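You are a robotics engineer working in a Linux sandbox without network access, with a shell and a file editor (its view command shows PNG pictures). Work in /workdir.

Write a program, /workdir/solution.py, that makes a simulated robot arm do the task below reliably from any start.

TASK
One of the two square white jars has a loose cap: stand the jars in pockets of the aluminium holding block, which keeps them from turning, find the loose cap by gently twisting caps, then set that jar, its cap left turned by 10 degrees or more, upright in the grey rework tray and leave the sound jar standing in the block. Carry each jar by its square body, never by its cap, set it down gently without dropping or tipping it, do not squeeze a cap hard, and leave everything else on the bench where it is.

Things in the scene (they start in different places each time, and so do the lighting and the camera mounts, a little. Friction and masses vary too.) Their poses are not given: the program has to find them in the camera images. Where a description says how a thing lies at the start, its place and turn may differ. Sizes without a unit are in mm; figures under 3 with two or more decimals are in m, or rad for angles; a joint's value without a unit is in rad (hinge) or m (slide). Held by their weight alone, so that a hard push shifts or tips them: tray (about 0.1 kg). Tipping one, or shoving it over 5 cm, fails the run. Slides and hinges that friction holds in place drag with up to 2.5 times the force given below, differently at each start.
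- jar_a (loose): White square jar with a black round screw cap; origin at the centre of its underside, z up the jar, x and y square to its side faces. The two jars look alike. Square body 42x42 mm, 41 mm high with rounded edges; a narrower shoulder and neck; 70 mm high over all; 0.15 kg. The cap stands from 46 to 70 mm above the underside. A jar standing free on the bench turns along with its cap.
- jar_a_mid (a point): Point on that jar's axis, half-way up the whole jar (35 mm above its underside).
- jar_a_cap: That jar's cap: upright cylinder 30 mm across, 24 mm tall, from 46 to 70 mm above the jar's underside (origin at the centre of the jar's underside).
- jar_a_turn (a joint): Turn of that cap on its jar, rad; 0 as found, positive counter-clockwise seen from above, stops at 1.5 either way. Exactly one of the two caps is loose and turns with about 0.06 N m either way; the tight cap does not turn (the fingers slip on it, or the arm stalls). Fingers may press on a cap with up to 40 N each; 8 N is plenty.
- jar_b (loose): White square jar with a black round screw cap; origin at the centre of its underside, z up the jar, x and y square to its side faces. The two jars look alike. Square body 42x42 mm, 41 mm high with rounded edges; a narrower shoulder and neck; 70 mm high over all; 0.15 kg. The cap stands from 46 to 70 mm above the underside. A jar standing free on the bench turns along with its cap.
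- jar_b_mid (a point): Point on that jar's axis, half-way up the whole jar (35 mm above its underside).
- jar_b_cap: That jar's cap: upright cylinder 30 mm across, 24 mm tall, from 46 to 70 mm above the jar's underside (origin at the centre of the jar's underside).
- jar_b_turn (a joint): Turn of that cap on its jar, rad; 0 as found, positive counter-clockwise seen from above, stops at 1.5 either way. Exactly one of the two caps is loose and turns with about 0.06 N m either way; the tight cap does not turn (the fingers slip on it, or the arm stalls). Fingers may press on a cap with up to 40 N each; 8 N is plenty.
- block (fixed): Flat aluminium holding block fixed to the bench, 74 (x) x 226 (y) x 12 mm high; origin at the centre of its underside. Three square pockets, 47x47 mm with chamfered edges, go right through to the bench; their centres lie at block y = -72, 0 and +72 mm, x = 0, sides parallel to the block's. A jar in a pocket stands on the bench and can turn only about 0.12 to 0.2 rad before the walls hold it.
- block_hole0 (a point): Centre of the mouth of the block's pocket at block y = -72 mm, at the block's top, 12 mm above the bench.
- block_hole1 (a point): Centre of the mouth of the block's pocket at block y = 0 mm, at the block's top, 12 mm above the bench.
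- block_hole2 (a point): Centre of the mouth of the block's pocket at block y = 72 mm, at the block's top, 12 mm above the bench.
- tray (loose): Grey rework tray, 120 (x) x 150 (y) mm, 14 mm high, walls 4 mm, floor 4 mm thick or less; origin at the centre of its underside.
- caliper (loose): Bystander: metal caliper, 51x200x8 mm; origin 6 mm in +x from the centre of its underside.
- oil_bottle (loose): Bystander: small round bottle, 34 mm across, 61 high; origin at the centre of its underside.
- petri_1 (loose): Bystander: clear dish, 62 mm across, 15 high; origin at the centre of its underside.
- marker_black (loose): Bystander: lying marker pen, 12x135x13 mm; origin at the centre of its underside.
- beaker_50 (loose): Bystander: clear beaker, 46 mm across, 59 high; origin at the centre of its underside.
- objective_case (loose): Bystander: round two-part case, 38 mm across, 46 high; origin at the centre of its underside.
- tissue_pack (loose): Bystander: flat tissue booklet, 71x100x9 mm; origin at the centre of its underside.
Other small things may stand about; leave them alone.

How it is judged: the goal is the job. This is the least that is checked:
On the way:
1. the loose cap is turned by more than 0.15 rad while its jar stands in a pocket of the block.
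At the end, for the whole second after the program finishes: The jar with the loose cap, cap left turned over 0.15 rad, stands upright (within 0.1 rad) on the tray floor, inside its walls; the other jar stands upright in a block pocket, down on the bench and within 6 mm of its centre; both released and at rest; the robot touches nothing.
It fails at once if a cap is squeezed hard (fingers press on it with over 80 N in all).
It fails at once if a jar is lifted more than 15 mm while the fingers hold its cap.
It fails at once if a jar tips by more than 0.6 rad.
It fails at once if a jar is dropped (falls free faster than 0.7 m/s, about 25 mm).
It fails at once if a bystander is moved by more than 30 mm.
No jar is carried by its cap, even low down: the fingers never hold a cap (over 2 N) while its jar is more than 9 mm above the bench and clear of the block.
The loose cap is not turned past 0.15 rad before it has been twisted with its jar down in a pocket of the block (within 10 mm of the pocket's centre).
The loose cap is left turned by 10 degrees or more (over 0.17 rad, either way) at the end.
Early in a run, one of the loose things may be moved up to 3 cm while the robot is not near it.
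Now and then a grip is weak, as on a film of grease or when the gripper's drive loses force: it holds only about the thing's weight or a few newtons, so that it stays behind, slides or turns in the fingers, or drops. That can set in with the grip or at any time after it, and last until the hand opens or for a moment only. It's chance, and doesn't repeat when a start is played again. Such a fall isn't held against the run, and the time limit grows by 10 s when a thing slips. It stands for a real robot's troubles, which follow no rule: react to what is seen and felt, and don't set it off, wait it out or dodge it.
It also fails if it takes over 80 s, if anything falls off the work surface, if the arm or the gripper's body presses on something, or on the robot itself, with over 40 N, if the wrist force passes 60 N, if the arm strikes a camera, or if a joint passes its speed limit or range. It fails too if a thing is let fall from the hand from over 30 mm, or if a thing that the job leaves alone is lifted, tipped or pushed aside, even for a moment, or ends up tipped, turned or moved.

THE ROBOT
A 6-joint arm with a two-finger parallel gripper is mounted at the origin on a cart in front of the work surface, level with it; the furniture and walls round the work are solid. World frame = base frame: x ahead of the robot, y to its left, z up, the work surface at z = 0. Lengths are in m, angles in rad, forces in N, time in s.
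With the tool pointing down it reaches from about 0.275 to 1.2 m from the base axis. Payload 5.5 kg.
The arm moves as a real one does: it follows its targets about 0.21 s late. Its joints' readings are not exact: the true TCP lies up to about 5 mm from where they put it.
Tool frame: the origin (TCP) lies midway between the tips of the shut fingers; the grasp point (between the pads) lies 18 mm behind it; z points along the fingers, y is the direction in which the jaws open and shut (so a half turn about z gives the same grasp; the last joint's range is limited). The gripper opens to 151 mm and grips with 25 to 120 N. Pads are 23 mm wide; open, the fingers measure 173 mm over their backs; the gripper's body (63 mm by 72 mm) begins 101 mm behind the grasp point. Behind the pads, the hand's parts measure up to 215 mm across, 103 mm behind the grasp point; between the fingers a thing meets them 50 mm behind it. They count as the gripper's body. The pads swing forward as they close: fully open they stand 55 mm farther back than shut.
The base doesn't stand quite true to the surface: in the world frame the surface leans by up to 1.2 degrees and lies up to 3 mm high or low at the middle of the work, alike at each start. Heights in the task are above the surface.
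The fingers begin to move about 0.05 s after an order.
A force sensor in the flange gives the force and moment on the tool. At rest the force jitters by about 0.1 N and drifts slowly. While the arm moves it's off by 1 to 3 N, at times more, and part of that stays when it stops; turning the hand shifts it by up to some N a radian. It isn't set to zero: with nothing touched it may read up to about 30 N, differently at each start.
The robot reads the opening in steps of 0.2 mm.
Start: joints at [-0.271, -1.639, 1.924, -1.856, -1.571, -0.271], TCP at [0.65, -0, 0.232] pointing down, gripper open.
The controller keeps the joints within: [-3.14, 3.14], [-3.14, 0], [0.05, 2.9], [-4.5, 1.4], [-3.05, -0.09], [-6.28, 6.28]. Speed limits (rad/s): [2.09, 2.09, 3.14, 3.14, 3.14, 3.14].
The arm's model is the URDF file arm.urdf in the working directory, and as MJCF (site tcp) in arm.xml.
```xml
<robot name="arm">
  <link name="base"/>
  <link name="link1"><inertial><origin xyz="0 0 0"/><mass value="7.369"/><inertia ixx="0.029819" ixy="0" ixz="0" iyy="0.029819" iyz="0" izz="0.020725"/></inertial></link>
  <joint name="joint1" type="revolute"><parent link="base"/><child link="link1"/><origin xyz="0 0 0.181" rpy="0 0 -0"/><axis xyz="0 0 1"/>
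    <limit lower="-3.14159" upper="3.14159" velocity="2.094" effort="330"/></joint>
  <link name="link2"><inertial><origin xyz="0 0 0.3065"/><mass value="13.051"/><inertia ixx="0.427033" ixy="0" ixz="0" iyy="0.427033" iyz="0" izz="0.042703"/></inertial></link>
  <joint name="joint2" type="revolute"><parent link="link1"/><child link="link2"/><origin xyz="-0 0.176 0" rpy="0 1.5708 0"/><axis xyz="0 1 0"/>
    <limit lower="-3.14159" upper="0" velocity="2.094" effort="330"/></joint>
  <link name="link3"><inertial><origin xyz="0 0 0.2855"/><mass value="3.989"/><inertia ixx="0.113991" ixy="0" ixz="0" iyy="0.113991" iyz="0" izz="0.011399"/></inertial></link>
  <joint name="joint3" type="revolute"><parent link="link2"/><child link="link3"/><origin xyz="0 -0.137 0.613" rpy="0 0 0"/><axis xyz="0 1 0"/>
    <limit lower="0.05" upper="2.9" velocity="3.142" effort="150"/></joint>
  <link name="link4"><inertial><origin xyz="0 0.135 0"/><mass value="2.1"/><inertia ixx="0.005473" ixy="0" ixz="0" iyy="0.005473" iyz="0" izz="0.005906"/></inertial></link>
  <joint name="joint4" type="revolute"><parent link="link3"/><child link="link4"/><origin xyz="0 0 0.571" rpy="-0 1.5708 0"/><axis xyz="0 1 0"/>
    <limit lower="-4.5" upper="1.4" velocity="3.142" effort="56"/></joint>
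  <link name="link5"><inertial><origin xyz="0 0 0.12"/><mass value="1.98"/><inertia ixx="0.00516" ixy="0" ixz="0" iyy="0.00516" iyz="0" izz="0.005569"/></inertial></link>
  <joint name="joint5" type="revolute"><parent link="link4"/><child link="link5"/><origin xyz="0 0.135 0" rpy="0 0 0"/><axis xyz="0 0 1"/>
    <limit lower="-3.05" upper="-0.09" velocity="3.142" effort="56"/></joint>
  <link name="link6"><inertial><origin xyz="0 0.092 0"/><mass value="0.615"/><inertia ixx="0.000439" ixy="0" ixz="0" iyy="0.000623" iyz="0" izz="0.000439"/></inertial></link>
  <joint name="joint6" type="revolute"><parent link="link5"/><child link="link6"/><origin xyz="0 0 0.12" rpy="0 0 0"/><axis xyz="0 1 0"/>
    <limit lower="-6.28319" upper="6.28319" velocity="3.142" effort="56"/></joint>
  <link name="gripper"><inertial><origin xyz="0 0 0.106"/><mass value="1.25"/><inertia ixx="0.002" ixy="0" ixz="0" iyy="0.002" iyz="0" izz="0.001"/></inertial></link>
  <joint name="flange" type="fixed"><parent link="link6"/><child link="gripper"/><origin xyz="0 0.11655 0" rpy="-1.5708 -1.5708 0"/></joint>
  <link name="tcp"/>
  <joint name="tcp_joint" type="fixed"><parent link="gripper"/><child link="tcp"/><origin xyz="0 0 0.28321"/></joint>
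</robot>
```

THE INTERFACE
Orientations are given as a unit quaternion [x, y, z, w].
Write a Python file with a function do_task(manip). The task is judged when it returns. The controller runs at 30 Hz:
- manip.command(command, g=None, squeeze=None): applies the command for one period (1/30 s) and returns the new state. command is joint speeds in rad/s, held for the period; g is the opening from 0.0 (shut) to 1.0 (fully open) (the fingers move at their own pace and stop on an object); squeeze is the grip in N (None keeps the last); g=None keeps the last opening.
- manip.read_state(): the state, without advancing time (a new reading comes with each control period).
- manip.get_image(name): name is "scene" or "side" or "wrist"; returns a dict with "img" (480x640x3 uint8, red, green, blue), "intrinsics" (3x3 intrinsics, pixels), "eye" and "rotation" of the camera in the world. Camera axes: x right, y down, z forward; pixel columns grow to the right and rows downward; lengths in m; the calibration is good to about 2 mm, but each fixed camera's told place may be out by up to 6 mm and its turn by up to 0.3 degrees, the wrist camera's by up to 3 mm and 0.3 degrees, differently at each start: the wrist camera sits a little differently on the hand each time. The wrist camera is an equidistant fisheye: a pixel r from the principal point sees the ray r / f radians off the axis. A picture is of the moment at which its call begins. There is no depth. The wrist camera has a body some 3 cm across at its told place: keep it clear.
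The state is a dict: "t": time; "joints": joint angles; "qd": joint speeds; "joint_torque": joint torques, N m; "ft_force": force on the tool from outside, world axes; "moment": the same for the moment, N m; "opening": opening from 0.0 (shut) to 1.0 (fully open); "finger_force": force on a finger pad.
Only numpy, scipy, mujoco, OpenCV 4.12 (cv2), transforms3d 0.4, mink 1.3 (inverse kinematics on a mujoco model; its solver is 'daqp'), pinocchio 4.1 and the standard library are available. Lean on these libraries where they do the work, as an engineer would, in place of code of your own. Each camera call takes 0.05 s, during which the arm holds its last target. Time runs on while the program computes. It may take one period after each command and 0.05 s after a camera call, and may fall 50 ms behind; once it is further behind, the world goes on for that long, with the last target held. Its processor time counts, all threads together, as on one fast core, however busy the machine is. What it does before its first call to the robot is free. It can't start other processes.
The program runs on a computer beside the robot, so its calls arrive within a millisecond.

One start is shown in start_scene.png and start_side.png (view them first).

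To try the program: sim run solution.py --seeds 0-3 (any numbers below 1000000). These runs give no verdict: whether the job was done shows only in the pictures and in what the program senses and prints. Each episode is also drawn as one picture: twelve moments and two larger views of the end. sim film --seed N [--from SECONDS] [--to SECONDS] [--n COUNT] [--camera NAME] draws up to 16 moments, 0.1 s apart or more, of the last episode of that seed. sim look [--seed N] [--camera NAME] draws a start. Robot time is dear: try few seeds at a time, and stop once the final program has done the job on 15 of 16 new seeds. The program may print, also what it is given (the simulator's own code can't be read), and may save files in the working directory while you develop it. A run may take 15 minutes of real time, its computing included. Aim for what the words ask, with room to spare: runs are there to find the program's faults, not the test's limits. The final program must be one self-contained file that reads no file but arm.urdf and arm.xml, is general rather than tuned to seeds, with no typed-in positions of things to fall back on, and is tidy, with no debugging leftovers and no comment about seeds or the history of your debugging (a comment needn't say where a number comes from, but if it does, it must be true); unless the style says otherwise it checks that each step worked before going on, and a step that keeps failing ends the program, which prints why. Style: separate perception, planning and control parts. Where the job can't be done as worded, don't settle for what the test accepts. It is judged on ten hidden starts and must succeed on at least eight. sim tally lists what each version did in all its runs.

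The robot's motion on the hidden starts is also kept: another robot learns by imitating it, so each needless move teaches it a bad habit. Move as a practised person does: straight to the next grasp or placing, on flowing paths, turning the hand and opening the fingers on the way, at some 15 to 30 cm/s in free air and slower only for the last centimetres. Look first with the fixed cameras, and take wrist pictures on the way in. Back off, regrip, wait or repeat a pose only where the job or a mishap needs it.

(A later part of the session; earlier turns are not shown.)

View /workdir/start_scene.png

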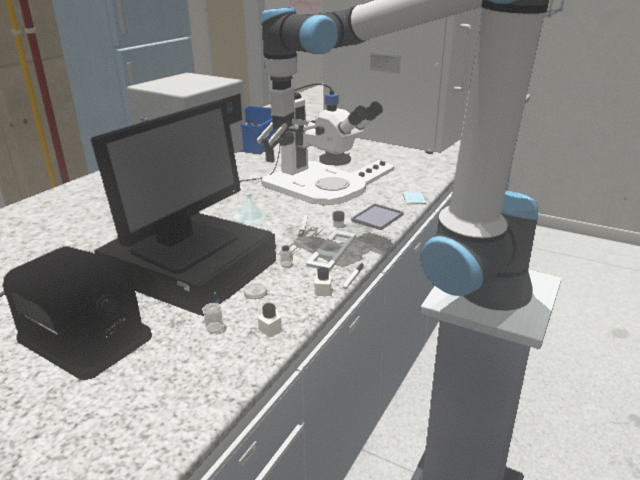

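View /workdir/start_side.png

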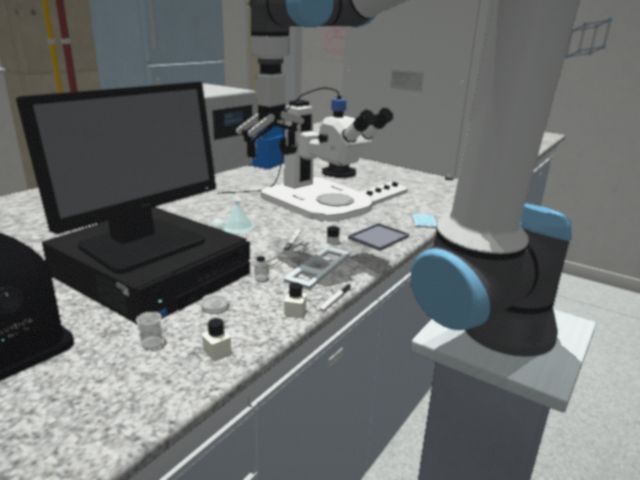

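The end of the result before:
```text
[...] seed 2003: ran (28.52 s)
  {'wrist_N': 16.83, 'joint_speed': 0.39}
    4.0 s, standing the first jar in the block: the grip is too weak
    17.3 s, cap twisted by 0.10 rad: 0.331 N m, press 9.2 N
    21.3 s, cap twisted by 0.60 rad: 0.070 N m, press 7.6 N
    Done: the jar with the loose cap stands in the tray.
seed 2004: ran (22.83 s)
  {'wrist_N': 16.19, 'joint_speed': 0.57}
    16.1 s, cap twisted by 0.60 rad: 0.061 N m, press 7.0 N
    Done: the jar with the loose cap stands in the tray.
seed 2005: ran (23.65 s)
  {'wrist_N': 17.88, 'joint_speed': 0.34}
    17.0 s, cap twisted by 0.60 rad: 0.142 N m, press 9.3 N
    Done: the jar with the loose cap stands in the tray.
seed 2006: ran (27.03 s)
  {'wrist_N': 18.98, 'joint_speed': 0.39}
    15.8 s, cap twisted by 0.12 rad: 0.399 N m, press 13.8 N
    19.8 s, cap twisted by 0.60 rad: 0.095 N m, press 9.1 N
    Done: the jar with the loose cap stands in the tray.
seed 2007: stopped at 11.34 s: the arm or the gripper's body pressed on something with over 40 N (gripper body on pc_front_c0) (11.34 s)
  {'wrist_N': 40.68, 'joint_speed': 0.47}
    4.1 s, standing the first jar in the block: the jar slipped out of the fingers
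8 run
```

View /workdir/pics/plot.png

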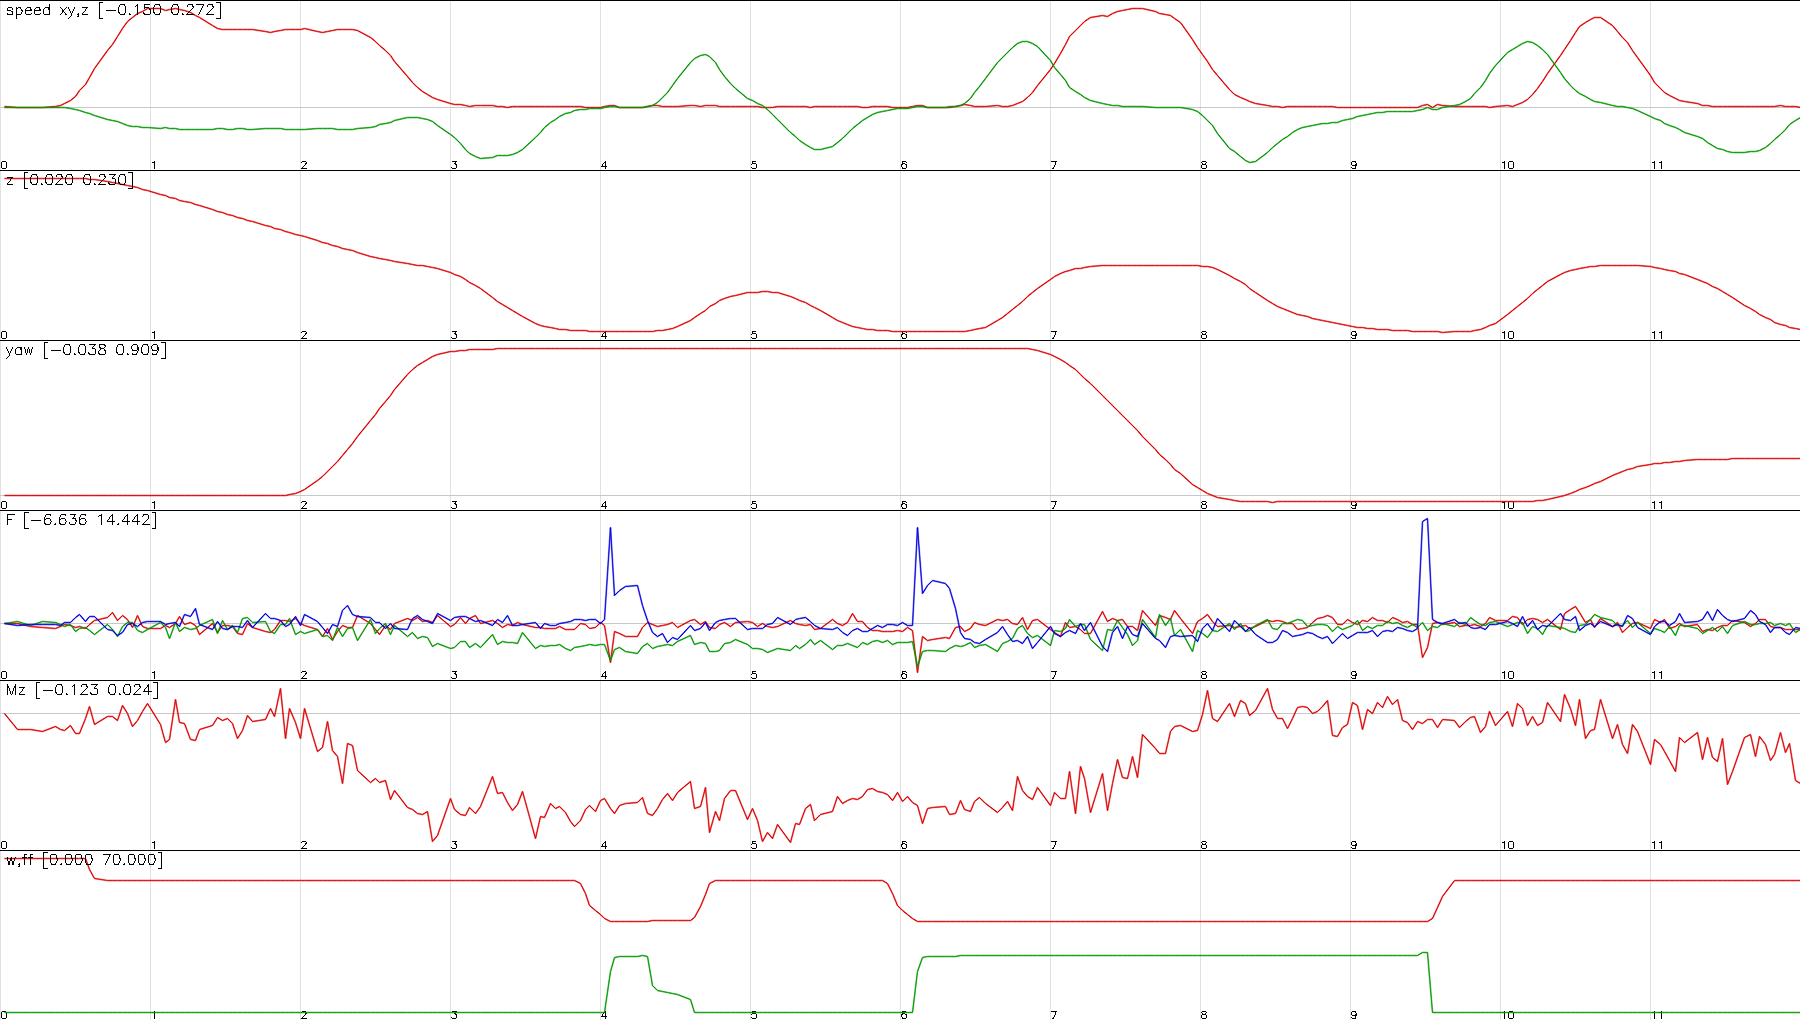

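```bash
cd /workdir; sim film --seed 2007 --from 9.8 --to 11.35 --n 6 --camera wrist; cp pics/part_*_2007.png pics/a.png; rm pics/part_*_2007.png; sim film --seed 2007 --from 10.9 --to 11.35 --n 4 --camera side;  cp pics/part_*_2007.png pics/b.png
cat solution.py > dev/dbg.py; cat >> dev/dbg.py <<'E'
_rr=Job.reach_round
def rr(self,jar,aim,h):
    np.set_printoptions(precision=3,suppress=True,linewidth=200)
    print(self.arm.time,'jar',jar.pose,jar.yaw,'goal',self.path.goal,'byst',self.scene.bystanders)
    ob=self.scene.obstacles(jar); F=self.scene.furniture
    print([(round(y,2),round(finger_clearance(jar.pose,y,ob)*1000),round(finger_clearance(jar.pose,y,ob[-len(F):])*1000)) for y in wrap(jar.yaw,QUARTER)+QUARTER*np.array([-1,0,1])])
    print([(round(y,2),round(F[abs(F[:,1]-y)<.005,0].min(),3)) for y in np.arange(.18,.47,.02) if (abs(F[:,1]-y)<.005).any()])
    if jar.pose[0]>.5 and self.arm.time>5: raise TaskError('dbg')
    _rr(self,jar,aim,h)
Job.reach_round=rr
E
sim run dev/dbg.py --seeds 2007 | sed 's/np.float64//g'
```

View /workdir/pics/a.png

View /workdir/pics/b.png

```text
picture: /workdir/pics/part_1_2007.png
picture: /workdir/pics/part_1_2007.png
seed 2007: ran (9.68 s)
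  peaks (forces smoothed over 0.04 s; joint_speed as a share of its limit): {'wrist_N': 14.23, 'joint_speed': 0.48}
  printed:
    2.2667 jar [ 0.393  0.291 -0.     0.   ] 1.1901769521288381 goal [ 0.393  0.291  0.084 -0.38 ] byst [(array([0.59 , 0.132], dtype=float32), 0.017), (array([0.54 , 0.432], dtype=float32), 0.023), (array([ 0.58 , -0.186], dtype=float32), 0.019)]
    [((-1.95), 82, 145), ((-0.38), 88, 163), ((1.19), 82, 145)]
    [((0.18), (0.606)), ((0.2), (0.606)), ((0.22), (0.606)), ((0.24), (0.606)), ((0.26), (0.606)), ((0.28), (0.606)), ((0.3), (0.606)), ((0.32), (0.606)), ((0.34), (0.606)), ((0.36), (0.609)), ((0.38), (0.624)), ((0.4), (0.624)), ((0.42), (0.624)), ((0.44), (0.624)), ((0.46), (0.624))]
    8.3833 jar [ 0.57   0.331  0.    -0.036] 0.8799223906735923 goal [0.57  0.331 0.085 0.88 ] byst [(array([0.59 , 0.132], dtype=float32), 0.017), (array([0.54 , 0.432], dtype=float32), 0.023), (array([ 0.58 , -0.186], dtype=float32), 0.019)]
    [((-2.26), -15, -15), ((-0.69), -15, -15), ((0.88), -15, -15)]
    [((0.18), (0.606)), ((0.2), (0.606)), ((0.22), (0.606)), ((0.24), (0.606)), ((0.26), (0.606)), ((0.28), (0.606)), ((0.3), (0.606)), ((0.32), (0.606)), ((0.34), (0.606)), ((0.36), (0.609)), ((0.38), (0.624)), ((0.4), (0.624)), ((0.42), (0.624)), ((0.44), (0.624)), ((0.46), (0.624))]
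    Stopped: dbg
seed 2007 drawn, picture: /workdir/pics/film_91_2007.png
1 run
```

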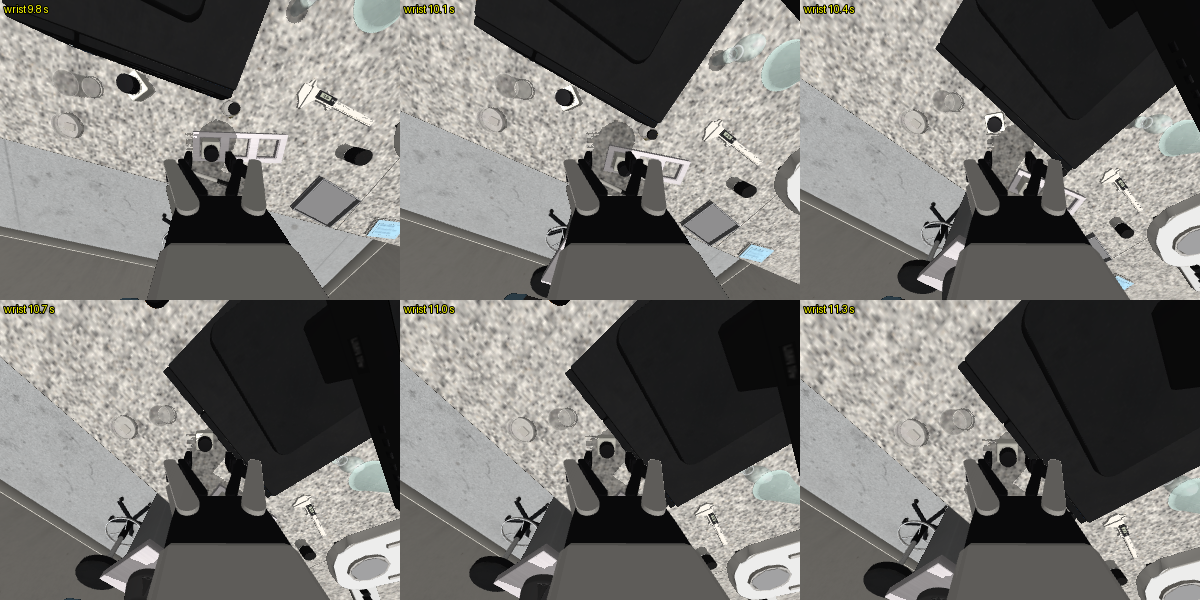

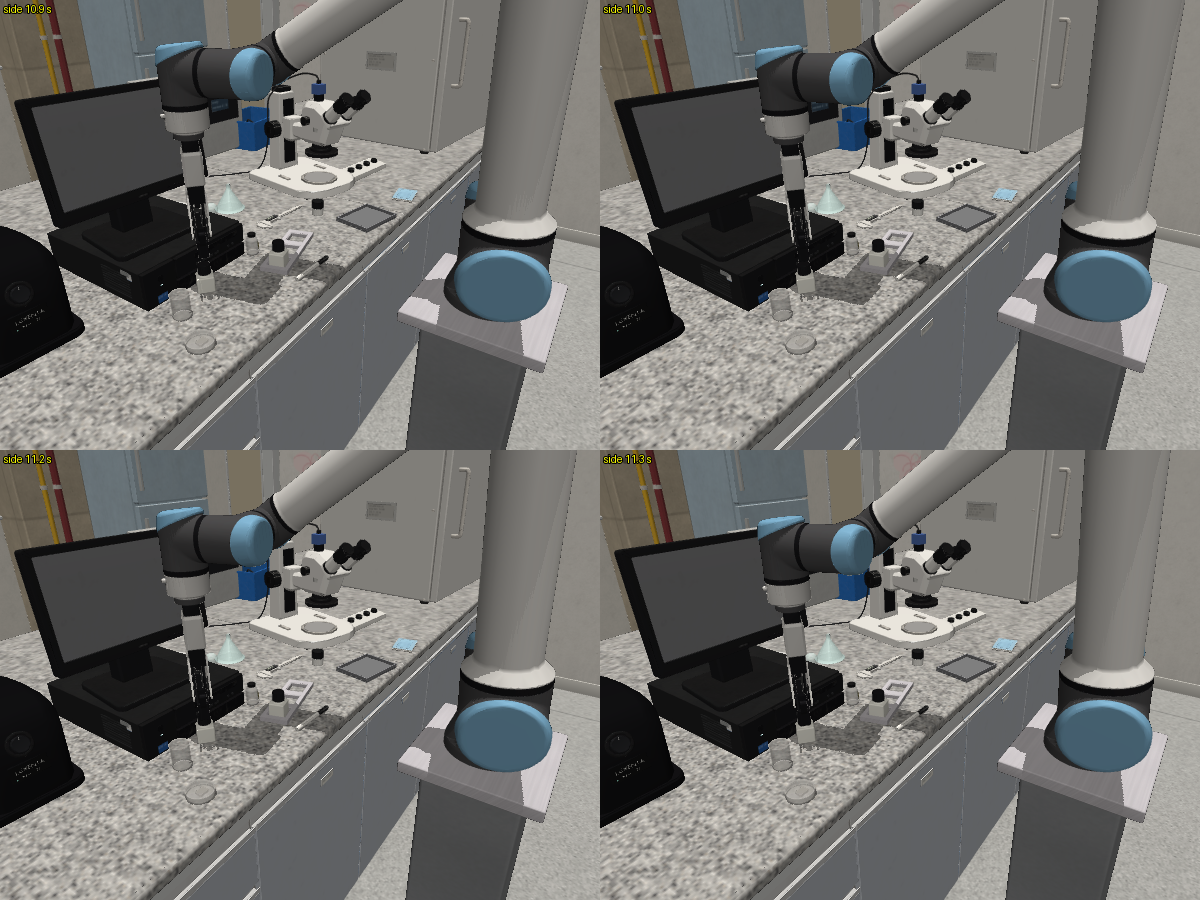

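```bash
cd /workdir; cat dev/p_head.py; cat dev/p_rest.py
```

```bash
cd /workdir; cat dev/p_perc.py
```

```text
"""Find the jar with the loose cap and set it in the rework tray.

Both jars are stood in the end pockets of the holding block, their caps are
twisted while the wrist moment is watched, and the jar whose cap gives way is
carried to the tray.

Parts: PERCEPTION (pictures -> poses), PLANNING (poses -> grasps and paths),
CONTROL (paths -> joint speeds) and the TASK, which ties them together.
A pose is an array [x, y, z, yaw] in the bench frame, which is the world frame
levelled with the work surface. Units are m, rad, N and s.
"""
import copy
from collections import deque, namedtuple

import cv2
import mink
import mujoco
import numpy as np
from scipy.spatial.transform import Rotation

cv2.setNumThreads(1)

# Things
JAR_WIDTH, JAR_BODY_TOP = 0.042, 0.041
CAP_RADIUS, CAP_BOTTOM, CAP_TOP = 0.015, 0.046, 0.070
BLOCK_HALF, BLOCK_TOP = (0.037, 0.113), 0.012
POCKET_HALF, POCKET_CHAMFER, POCKET_PITCH = 0.0235, 0.002, 0.072
TRAY_HALF, TRAY_TOP, TRAY_WALL, TRAY_FLOOR = (0.060, 0.075), 0.014, 0.004, 0.004

# Hand
FULL_OPENING = 0.151
PAD_HALF_WIDTH = 0.0115
FINGER_LINK = 0.080         # swing radius that draws open pads 55 mm back

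# Lean and height of the work surface against the robot's base, measured from wrist pictures.
BENCH_AXES = Rotation.from_rotvec([0.015, -0.008, 0]).as_matrix()
BENCH_ORIGIN = np.array([0, 0, -0.003])

QUARTER = np.pi / 2


class TaskError(Exception):
    """A step has failed for good."""


def wrap(angle, period):
    """The equivalent of an angle that lies nearest to zero."""
    return (angle + period / 2) % period - period / 2


def turned(points, yaw):
    """3-D points turned about z."""
    c, s = np.cos(yaw), np.sin(yaw)
    return np.asarray(points) @ np.array([[c, s, 0], [-s, c, 0], [0, 0, 1]])


def to_world(pose, points):
    return turned(points, pose[3]) + pose[:3]


def to_local(pose, points):
    return turned(points - pose[:3], -pose[3])


def box(xs, ys, zs):
    return np.array([(x, y, z) for x in xs for y in ys for z in zs])


def pad_retreat(width):
    """How far above the TCP the finger tips stand at this opening."""
    return FINGER_LINK - np.sqrt(FINGER_LINK ** 2 - (width / 2) ** 2)


# =============================================================================
# PLANNING
# =============================================================================

BODY_OPEN, CAP_OPEN = 0.060, 0.054      # openings on the way in and out
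BODY_SHUT = 0.036       # wider than a cap, so that a slipping jar is never caught by it
CAP_SHUT = 0.024
BODY_GRIP_HEIGHT, CAP_GRIP_HEIGHT = 0.020, 0.052    # of the TCP above the jar's underside
HOVER_HEIGHT = 0.085    # TCP clear above caps and bystanders
CRUISE_HEIGHT = 0.110   # TCP with a carried jar clear above them

CRUISE_SPEED, LIFT_SPEED, REACH_SPEED, INSERT_SPEED, TOUCH_SPEED = 0.27, 0.20, 0.13, 0.04, 0.010
TURN_SPEED = 1.2
UP, TURN, LEVEL = np.array([0, 0, 1.0, 0]), np.array([0, 0, 0, 1.0]), np.array([1.0, 1, 0, 1])


def finger_clearance(position, yaw, obstacles):
    """Least gap between the open fingers and the obstacles."""
    local = to_local(np.array([*position[:2], 0, yaw]), obstacles * (1, 1, 0))[:, :2]
    outside = np.maximum(np.abs(local) - (0.018, BODY_OPEN / 2 + 0.02), 0)
    return (np.linalg.norm(outside, axis=1) - obstacles[:, 2]).min(initial=np.inf)


def choose_yaw(position, square_yaw, present_yaw, obstacles):
    """The hand's yaw square to a jar or pocket: first room for the fingers, then least turning."""
    def merit(yaw):
        room = min(finger_clearance(position, yaw, obstacles), 0.015)
        return room - 0.003 * abs(yaw - present_yaw) - 0.003 * abs(yaw)

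    return max(wrap(square_yaw, QUARTER) + QUARTER * np.array([-1, 0, 1]), key=merit)


class Pocket:
    """A pocket of the block as a place for a jar."""

    raised = 0.0

    def __init__(self, scene, index):
        self.scene, self.index, self.holder = scene, index, scene.block

    @property
    def pose(self):
        return self.scene.pocket(self.index)

    def hand_yaw(self, jar, present_yaw):
        return choose_yaw(self.pose, self.pose[3], present_yaw, self.scene.obstacles(jar))

    def holds(self, jar):
        return jar.raised == 0 and np.linalg.norm((jar.pose - self.pose)[:2]) < 0.006


class TrayMiddle:
    """The middle of the tray as a place for a jar."""

    raised = TRAY_FLOOR

    def __init__(self, scene):
        self.scene, self.holder = scene, scene.tray

    @property
    def pose(self):
        return self.holder.pose + UP * TRAY_FLOOR

    def hand_yaw(self, jar, present_yaw):
        return present_yaw

    def holds(self, jar):
        room = np.array(TRAY_HALF) - TRAY_WALL - JAR_WIDTH / np.sqrt(2)
        return bool(np.all(np.abs(to_local(self.pose, jar.pose[:3])[:2]) < room))


def hand_pose_for(place, yaw, grip):
    """Where the hand must be for a jar held at grip, in the hand's frame, to stand at this place."""
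    return np.append(place[:3] - turned(grip, yaw), yaw)


class Stroke(namedtuple("Stroke", "shift start duration ramp")):
    """A straight move that speeds up and slows down smoothly over the time ramp."""

    def done(self, t):
        """The share of the shift that is made by time t."""
        def ramped(s):
            u = min(max(s / self.ramp, 0), 1)
            return self.ramp * (u ** 3 - u ** 4 / 2) + max(s - self.ramp, 0)

        run = self.duration - self.ramp
        return (ramped(t - self.start) - ramped(t - self.start - run)) / run

    @property
    def end(self):
        return self.start + self.duration


class Path:
    """The hand's path as a sum of overlapping strokes, which blend into one flowing motion."""

    def __init__(self, pose):
        self.now = 0.0
        self.reset(pose)

    def reset(self, pose):
        self.origin, self.strokes = np.array(pose), []

    def at(self, t):
        return self.origin + sum(stroke.shift * stroke.done(t) for stroke in self.strokes)

    @property
    def goal(self):
        return self.origin + sum(stroke.shift for stroke in self.strokes)

    def time_left(self, axes=LEVEL + UP):
        ends = [stroke.end for stroke in self.strokes if np.any(stroke.shift * axes)]
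        return max(ends + [self.now]) - self.now

    def advance(self, dt):
        self.now += dt
        self.origin = self.origin + sum(s.shift for s in self.strokes if s.end <= self.now)
        self.strokes = [s for s in self.strokes if s.end > self.now]

    def add(self, shift, speed, ramp=0.3, delay=0.0, at_least=0.0, turn_speed=TURN_SPEED):
        """Lay one more stroke on the path; returns its duration."""
        run = max(np.linalg.norm(shift[:3]) / speed, abs(shift[3]) / turn_speed, ramp, at_least - ramp)
        self.strokes.append(Stroke(shift, self.now + delay, run + ramp, ramp))
        return run + ramp

    def to_height(self, z, speed, **timing):
        return self.add(UP * (z - self.goal[2]), speed, **timing)

    def travel(self, goal, height):
        """Arc over to above the goal at this height.

        From below, rise first. From above, sink on the way, and draw back from
        the tall equipment at the rear of the bench before swinging across.
        """
        rise, across = height - self.goal[2], LEVEL * (goal - self.goal)
        if rise > 0:
            delay = 0.45 * self.to_height(height, LIFT_SPEED, ramp=0.35)
            self.add(across, CRUISE_SPEED, ramp=0.5, delay=delay)
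        else:
            back = across * (1, 0, 0, 0)
            duration = max(self.add(back, 0.7 * CRUISE_SPEED, ramp=0.5),
                           self.add(across - back, 0.8 * CRUISE_SPEED, ramp=0.5))
            self.to_height(height, LIFT_SPEED, ramp=0.5, at_least=duration)

    def steer(self, goal):
        """Bend the path towards a corrected goal, within the time that is left if that will do."""
        shift = LEVEL * (goal - self.goal)
        if np.linalg.norm(shift[:2]) > 0.0003 or abs(shift[3]) > 0.015:
            size = np.linalg.norm(shift[:2]) / 0.03 + abs(shift[3])
            waiting = max([s.start - self.now for s in self.strokes if np.any(s.shift * LEVEL)] + [0])
            self.add(shift, REACH_SPEED, ramp=min(0.12 + 0.3 * size, 0.35), delay=waiting,
                     at_least=self.time_left(LEVEL) - waiting)

    def brake(self, time=0.2):
        """Drop what is planned and run out smoothly."""
        here = self.at(self.now)
        shift = (self.at(self.now + 1e-3) - here) / 1e-3 * time
        self.reset(here - shift / 2)
        self.strokes.append(Stroke(shift, self.now - time, 2 * time, time))


# =============================================================================
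# CONTROL
# =============================================================================

PERIOD, PICTURE_TIME = 1 / 30, 0.05
SPEED_CAPS = 0.85 * np.array([2.09, 2.09, 3.14, 3.14, 3.14, 3.14])
LIGHT_SQUEEZE, FIRM_SQUEEZE = 25.0, 55.0
POINTING_DOWN = np.diag([1.0, -1, -1])


class Arm:
    """Makes the arm follow a Path, tool square to the bench, and reads its senses."""

    def __init__(self, manip):
        model = mujoco.MjModel.from_xml_path("arm.xml")
        self.target, self.measured = mink.Configuration(model), mink.Configuration(model)
        self.tcp_task = mink.FrameTask("tcp", "site", position_cost=1.0, orientation_cost=0.3)
        self.limits = [mink.ConfigurationLimit(model)]
        self.manip = manip
        self.forces, self.torques, self.widths = deque(maxlen=15), deque(maxlen=3), deque(maxlen=3)
        self.sense(manip.read_state())
        self.target.update(self.measured.q)
        self.path = Path(self.pose)
        self.clock = self.time
        self.opening, self.squeeze = self.width, LIGHT_SQUEEZE

    def sense(self, state):
        self.time = state["t"]
        self.measured.update(state["joints"])
        tcp = self.measured.get_transform_frame_to_world("tcp", "site").as_matrix()
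        axes = BENCH_AXES.T @ tcp[:3, :3]
        self.pose = np.append((tcp[:3, 3] - BENCH_ORIGIN) @ BENCH_AXES, np.arctan2(axes[1, 0], axes[0, 0]))
        self.width, self.finger_force = state["opening"] * FULL_OPENING, state["finger_force"]
        self.widths.append(self.width)
        self.forces.append(state["ft_force"] @ BENCH_AXES)
        self.torques.append(state["moment"] @ tcp[:3, 2])

    @property
    def fresh_force(self):
        """Force that has come on within the last moments; free of the sensor's offset and drift."""
        return self.forces[-1] - np.median(list(self.forces)[:9], 0)

    @property
    def fingers_still(self):
        return np.ptp(self.widths) < 0.0005

    def load(self):
        """Upward force and twisting moment on the tool, a little smoothed; offsets included."""
        return np.array([np.mean(list(self.forces)[-2:], 0)[2], np.mean(self.torques)])

    def arrived(self, distance=0.001, angle=0.02):
        error = self.path.goal - self.pose
        return np.linalg.norm(error[:3]) < distance and abs(error[3]) < angle

    def step(self, pause_follows=0.0):
        """One control period. The target runs ahead of a pause and catches up after it."""
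        dt = np.clip(self.time + PERIOD + pause_follows / 2 - self.clock, 0, 1.8 * PERIOD)
        self.clock = max(self.clock + dt, self.time + PERIOD)
        self.path.advance(dt)
        pose = self.path.at(self.path.now)
        axes = BENCH_AXES @ Rotation.from_euler("z", pose[3]).as_matrix() @ POINTING_DOWN
        self.tcp_task.set_target(mink.SE3.from_rotation_and_translation(
            mink.SO3.from_matrix(axes), BENCH_AXES @ pose[:3] + BENCH_ORIGIN))
        before = self.target.q
        for _ in range(2):
            speeds = mink.solve_ik(self.target, [self.tcp_task], 1.0, "daqp", 1e-9, limits=self.limits)
            self.target.integrate_inplace(speeds, 1.0)
        speeds = (self.target.q - before) / PERIOD
        speeds /= max(np.abs(speeds / SPEED_CAPS).max(), 1)
        self.target.update(before + speeds * PERIOD)
        self.sense(self.manip.command(speeds, g=min(self.opening / FULL_OPENING, 1), squeeze=self.squeeze))

    def halt(self):
        """Stop pressing on at once: take the target back to where the lagging arm is."""
        self.path.reset(self.pose)

    def picture(self, camera):
        """A picture, with the hand's pose and opening at its moment."""
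        self.step(PICTURE_TIME)
        picture, pose, width = self.manip.get_image(camera), self.pose, self.width
        self.time += PICTURE_TIME
        return picture, pose, width


# =============================================================================
# TASK
# =============================================================================

ATTEMPTS = 4
TOUCH_FORCE, BUMP_FORCE = 4.5, 12.0
CLOSING_SPEED = 0.05
TWIST, TWIST_SPEED = 0.65, 0.7      # a pocket's play takes up to 0.2 rad of the twist
TIGHT_TORQUE = 0.21                 # a loose cap takes 0.06 to 0.15 N m
STOP_TORQUE, TORQUE_DRIFT = 0.26, 0.15      # twist no harder than this, plus this much per rad turned
CAP_PRESS, ARM_STIFFNESS = 10.0, 14e3
LEAST_PRESS, LEAST_TORQUE = 2.5, 0.025      # what a cap that really turns must leave on the sensor
DRAGGED_YAW = 0.08                  # about how far the twist turns a jar in its pocket


class Mishap(Exception):
    """A step went wrong in a way that another try may mend."""


class Hold:
    """A jar in the hand: its place in the hand's frame, and where the hand took it."""

    def __init__(self, jar, grip, taken_at):
        self.jar, self.grip, self.taken_at = jar, grip, taken_at
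        self.slide = 0.0            # how far it has slid down since
        self.may_go_back = True     # the hand is still over the place where it stood


class Job:
    """The steps of the task. Each checks its outcome and raises a Mishap if it is wrong."""

    def __init__(self, manip):
        self.scene = Scene()
        self.arm = Arm(manip)
        self.path = self.arm.path
        self.hold = None
        self.seen_at = {}
        self.last_look = -np.inf

    def run(self):
        scene = self.scene
        self.survey()
        first = scene.jars[0]
        self.persist("picking up the first jar", first, lambda: self.pick(first))
        near, far = sorted((Pocket(scene, -1), Pocket(scene, 1)),
                           key=lambda pocket: np.linalg.norm((pocket.pose - first.pose)[:2]))
        self.persist("standing the first jar in the block", first, lambda: self.transfer(first, near))
        second = self.second_jar()
        self.persist("standing the second jar in the block", second, lambda: self.transfer(second, far))
        pockets = {first: near, second: far}
        for jar, other in ((second, first), (first, second)):
            if self.persist("twisting a cap", jar, lambda: self.cap_is_loose(jar, pockets[jar])):
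                self.persist("setting the jar in the tray", jar, lambda: self.finish(jar, pockets[jar]))
                if not pockets[other].holds(other):
                    raise TaskError("the sound jar no longer stands in its pocket")
                return
        raise TaskError("neither cap gave way")

    def persist(self, what, jar, step):
        trouble = None
        for _ in range(ATTEMPTS):
            try:
                if trouble:
                    self.recover(jar)
                return step()
            except Mishap as mishap:
                trouble = mishap
                print(f"{self.arm.time:.1f} s, {what}: {trouble}")
        raise TaskError(f"{what} keeps failing: {trouble}")

    # ---- Looking and moving

    def survey(self):
        self.arm.opening = BODY_OPEN
        wrist = self.scene.wrist_view(*self.arm.picture("wrist"), pads_free=False)
        for _ in range(ATTEMPTS):
            scene, side = (View(self.arm.picture(name)[0]) for name in ("scene", "side"))
            if self.scene.survey(scene, side, wrist):
                return
        raise TaskError("no jar is to be seen")

    def second_jar(self):
        """The other jar; if the wrist camera has missed it, the fixed one has a clear view by now."""
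        if len(self.scene.jars) < 2:
            jar = Jar((0, 0))
            if not self.scene.refind_from_afar(View(self.arm.picture("scene")[0]), jar):
                raise TaskError("the second jar is not to be seen")
            self.scene.jars.append(jar)
        return self.scene.jars[1]

    def wrist_view(self):
        arm = self.arm
        pads_free = arm.fingers_still and not self.hold and arm.pose[2] > HOVER_HEIGHT
        picture, hand, width = arm.picture("wrist")
        self.last_look = arm.time
        return self.scene.wrist_view(picture, hand, width, pads_free), hand

    def look(self):
        view, hand = self.wrist_view()
        jars, hold = list(self.scene.jars), self.hold
        if hold:
            hold.slide = slide_in_hand(view, hand, hold.grip, hold.slide)
            view.hide(jar_solid(np.append(to_world(hand, hold.grip - (0, 0, hold.slide)), hand[3])))
            jars.remove(hold.jar)
        for thing in self.scene.update(view, jars):
            self.seen_at[thing] = self.arm.time

    def follow(self, until, aim=None, look_every=np.inf, patience=2.0):
        """Follow the path until a condition holds, steering for aim() after each wrist picture."""
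        deadline = self.arm.time + self.path.time_left() + patience
        while not until():
            if self.arm.time > deadline:
                raise Mishap("the hand did not get there, or did not see what it should")
            if self.arm.time - self.last_look >= look_every:
                self.look()
                if aim:
                    self.path.steer(aim())
            else:
                self.arm.step()
                self.scene.work()
            if self.hold:
                self.watch_grip()

    def wait(self, duration):
        end = self.arm.time + duration
        self.follow(lambda: self.arm.time >= end - 1e-6)

    def watch_grip(self):
        """Tighten a slipping grip, give up a lift that has hardly begun, and notice a lost jar."""
        arm, hold = self.arm, self.hold
        if arm.width < BODY_SHUT + 0.002 and arm.finger_force < LIGHT_SQUEEZE / 3:
            hold.jar.put(arm.pose, arm.pose[3])
            self.hold = None
            raise Mishap("the jar slipped out of the fingers")
        limp = arm.finger_force < LIGHT_SQUEEZE / 3
        if limp or hold.slide > 0.002:
            arm.squeeze = FIRM_SQUEEZE
        if np.linalg.norm((self.path.at(self.path.now) - hold.taken_at)[:2]) > 0.015:
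            hold.may_go_back = False
        if hold.may_go_back and (limp or hold.slide > 0.005):
            raise Mishap("the grip is too weak")

    def is_over(self, jar):
        return np.linalg.norm((jar.pose - self.arm.pose)[:2]) < 0.007

    def move_over(self, thing, aim, cruise, hover):
        """Travel to hover height above aim(), until a close look at the thing has confirmed it."""
        arm, path = self.arm, self.path
        path.travel(aim(), self.scene.level + cruise)
        self.follow(lambda: path.time_left(LEVEL) < 0.3, aim, look_every=0.25)
        path.to_height(self.scene.level + hover(), LIFT_SPEED, ramp=0.35)
        since = arm.time

        def confirmed():
            off = path.goal - arm.pose
            return self.seen_at.get(thing, 0) > since and np.linalg.norm(off[:2]) < 0.008 and abs(off[3]) < 0.15

        self.follow(confirmed, aim, look_every=0.15, patience=1.2)

    def reach_round(self, jar, aim, height):
        """Bring the open fingers to this height on the jar, looking on the way and feeling for bumps."""
        arm = self.arm

        def within(distance):
            if arm.fresh_force[2] > BUMP_FORCE:
                arm.halt()
                self.path.to_height(self.scene.level + HOVER_HEIGHT, REACH_SPEED)
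                self.follow(lambda: arm.arrived(0.005))
                raise Mishap("the fingers came down on something")
            return arm.arrived(distance, 15 * distance)

        self.path.to_height(self.scene.level + jar.raised + height, REACH_SPEED, ramp=0.28)
        self.follow(lambda: within(0.022), aim, look_every=0.2)
        self.follow(lambda: within(0.002))

    def close(self, opening, width):
        """Close on something of about this width, slowly for the last millimetres."""
        arm = self.arm
        arm.opening, arm.squeeze = width + 0.005, LIGHT_SQUEEZE
        self.follow(lambda: arm.width < width + 0.013 or arm.finger_force > 2)
        while arm.opening > opening:
            arm.opening = max(arm.opening - CLOSING_SPEED * PERIOD, opening)
            arm.step()
        self.follow(lambda: arm.fingers_still)
        if abs(arm.width - width) > 0.004 or arm.finger_force < LIGHT_SQUEEZE / 2:
            raise Mishap(f"poor grip ({arm.width * 1000:.0f} mm, {arm.finger_force:.0f} N)")

    def release(self):
        arm = self.arm
        free = min(arm.width + 0.005, BODY_OPEN - 0.003)
        self.hold, arm.opening, arm.squeeze = None, BODY_OPEN, LIGHT_SQUEEZE
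        self.follow(lambda: arm.width > free)

    # ---- Carrying a jar

    def pick(self, jar, square_yaw=None):
        """Take a jar by its body. square_yaw is its yaw, if that is known better than it is seen."""
        arm, path = self.arm, self.path
        arm.opening = BODY_OPEN

        def aim():
            yaw, square = path.goal[3], jar.yaw if square_yaw is None else square_yaw
            if not jar.votes.any() or (self.scene.surveying and path.time_left(LEVEL) > 1.15):
                return np.append(jar.pose[:3], yaw)     # too early to tell which way to turn
            if self.is_over(jar) or (path.time_left(LEVEL) < 0.3 and abs(wrap(square - yaw, QUARTER)) < 0.15):
                return np.append(jar.pose[:3], yaw + wrap(square - yaw, QUARTER))
            return np.append(jar.pose[:3], choose_yaw(jar.pose, square, yaw, self.scene.obstacles(jar)))

        if self.is_over(jar):
            path.steer(aim())
            self.follow(lambda: path.time_left(LEVEL) < 0.5)
        else:
            self.move_over(jar, aim, CRUISE_HEIGHT, lambda: HOVER_HEIGHT + jar.raised)
        self.reach_round(jar, aim, BODY_GRIP_HEIGHT)
        self.close(BODY_SHUT, JAR_WIDTH)
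        view, hand = self.wrist_view()
        grip = jar_in_hand(view, hand, to_local(hand, jar.pose[:3]))
        if grip is None:
            raise Mishap("the jar does not show between the fingers")
        self.hold = Hold(jar, grip, hand)

    def transfer(self, jar, spot, square_yaw=None):
        """Get a jar to a spot, from the hand or from wherever it stands."""
        if not self.hold:
            if spot.holds(jar):
                return
            self.pick(jar, square_yaw)
        hold = self.hold
        yaw_on_spot = spot.hand_yaw(jar, self.arm.pose[3]) - spot.pose[3]

        def aim():
            return hand_pose_for(spot.pose, spot.pose[3] + yaw_on_spot, hold.grip)

        self.move_over(spot.holder, aim, CRUISE_HEIGHT, lambda: 0.024 - hold.grip[2] + max(hold.slide, 0))
        self.set_down(aim, spot.raised)

    def set_down(self, aim, raised):
        """Lower the jar until it is felt to stand, and let go. aim() is the hand's pose then."""
        arm, path, hold = self.arm, self.path, self.hold
        hold.may_go_back = False
        self.follow(lambda: path.time_left(UP) < 0.25, aim, look_every=0.2)
        floor = aim()[2]

        def touched():
            return arm.fresh_force[2] > TOUCH_FORCE and arm.pose[2] < floor + max(hold.slide, 0) + 0.03

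        for _ in range(3):
            expected = floor + max(hold.slide, 0)
            path.to_height(min(expected + 0.004, path.goal[2]), INSERT_SPEED, ramp=0.2)
            path.to_height(floor - 0.005, TOUCH_SPEED, ramp=0.2, delay=max(path.time_left(UP) - 0.25, 0))
            self.follow(lambda: arm.pose[2] < expected + 0.03 or touched(), aim, look_every=0.15)
            self.follow(lambda: arm.arrived() or touched())
            push = arm.fresh_force
            arm.halt()
            if arm.pose[2] > expected + 0.006:
                self.look()         # the jar may just have slid since the last picture
            if arm.pose[2] < floor + max(hold.slide, 0) + 0.006:
                hold.jar.put(to_world(arm.pose, hold.grip), arm.pose[3], raised)
                self.release()
                return
            # On the pocket's rim: ease off, and give way to the chamfer's sideways push.
            aside = 0.002 * push[:2] / max(np.linalg.norm(push[:2]), 3)
            path.add(np.append(aside, (0.003, 0)), INSERT_SPEED, ramp=0.15)
            self.follow(arm.arrived)
        raise Mishap("the jar will not go down")

    def finish(self, jar, pocket):
        """Take the jar to the tray, draw back, and see that it stands there."""
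        tray = TrayMiddle(self.scene)
        self.transfer(jar, tray, pocket.pose[3] + DRAGGED_YAW if pocket.holds(jar) else None)
        self.path.to_height(self.scene.level + CRUISE_HEIGHT, LIFT_SPEED, ramp=0.35)
        since = self.arm.time + 0.4
        self.follow(lambda: self.seen_at.get(jar, 0) > since and self.arm.arrived(0.005), look_every=0.3)
        if not tray.holds(jar):
            raise Mishap("the jar does not stand in the tray")

    def recover(self, jar):
        """After a mishap: put back what is held, open the hand, and find the jar again."""
        arm, path, hold = self.arm, self.path, self.hold
        path.brake()
        if hold and (not hold.may_go_back or (arm.pose - hold.taken_at)[2] - hold.slide > 0.003):
            hold.may_go_back = False
            if np.linalg.norm((path.goal - hold.taken_at)[:2]) > 0.04:
                path.travel(hold.taken_at, self.scene.level + CRUISE_HEIGHT)
            else:
                path.steer(hold.taken_at)
            self.follow(lambda: path.time_left(LEVEL) < 0.2, look_every=0.25)
            path.to_height(min(hold.taken_at[2] + hold.slide + 0.02, path.goal[2]), LIFT_SPEED)
            self.set_down(lambda: hold.taken_at, jar.raised)
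        self.release()
        self.follow(lambda: arm.fingers_still and arm.arrived(0.008, 0.1))
        if self.scene.refind(self.wrist_view()[0], jar):
            return
        for from_afar in (False, True):
            if from_afar and not self.scene.refind_from_afar(View(arm.picture("scene")[0]), jar):
                break
            # From a little behind the place, the fingers hide nothing of it.
            path.travel(np.append(jar.pose[:3] - turned((0.04, 0, 0), arm.pose[3]), arm.pose[3]),
                        self.scene.level + CRUISE_HEIGHT + 0.02)
            self.follow(lambda: arm.arrived(0.005, 0.1))
            if self.scene.refind(self.wrist_view()[0], jar):
                return
        raise TaskError("the jar is not to be seen standing upright")

    # ---- Testing a cap

    def cap_is_loose(self, jar, pocket):
        """Twist the cap anticlockwise; a tight one is let go as soon as it resists."""
        arm, path = self.arm, self.path
        if not pocket.holds(jar):
            self.transfer(jar, pocket)
        arm.opening = CAP_OPEN
        yaw = arm.pose[3] if self.is_over(jar) else pocket.hand_yaw(jar, arm.pose[3]) - TWIST / 2

        def aim():
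            return np.append(jar.pose[:3], yaw)

        if self.is_over(jar):
            path.steer(aim())
        else:
            self.move_over(jar, aim, HOVER_HEIGHT + 0.01, lambda: HOVER_HEIGHT)
        self.reach_round(jar, aim, CAP_GRIP_HEIGHT)
        if not pocket.holds(jar):
            raise Mishap("the jar is not down in its pocket")
        unloaded = arm.load()
        self.close(CAP_SHUT, 2 * CAP_RADIUS - 0.001)

        # Fingers that slip cannot keep up a light downward press, so the press
        # tells a cap that turns from a grip that turns on the cap.
        press = (arm.load() - unloaded)[0]
        path.add(-UP * (CAP_PRESS - press) / ARM_STIFFNESS, TOUCH_SPEED, ramp=0.08)
        path.add(TURN * TWIST, TOUCH_SPEED, ramp=0.2, turn_speed=TWIST_SPEED)

        def resists():
            return arm.torques[-1] - unloaded[1] > STOP_TORQUE + TORQUE_DRIFT * (arm.pose[3] - yaw)

        self.follow(lambda: resists() or arm.arrived(0.003, 0.05))
        turn, loaded = arm.pose[3] - yaw, arm.load()
        if resists():
            loaded[1] = arm.torques[-1]
        arm.halt()
        self.release()
        self.wait(2 * PERIOD)
        # The sensor's offset shifts as the hand turns; the drop on letting go is free of it.
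        press, torque = loaded - arm.load()
        print(f"{arm.time:.1f} s, cap twisted by {turn:.2f} rad: {torque:.3f} N m, press {press:.1f} N")
        if torque > TIGHT_TORQUE:
            return False
        if press < LEAST_PRESS or torque < LEAST_TORQUE or turn < 0.75 * TWIST:
            raise Mishap(f"the twist was unclear ({turn:.2f} rad, {press:.1f} N, {torque:.3f} N m)")
        return True


def do_task(manip):
    try:
        Job(manip).run()
        print("Done: the jar with the loose cap stands in the tray.")
    except TaskError as error:
        print("Stopped:", error)
```

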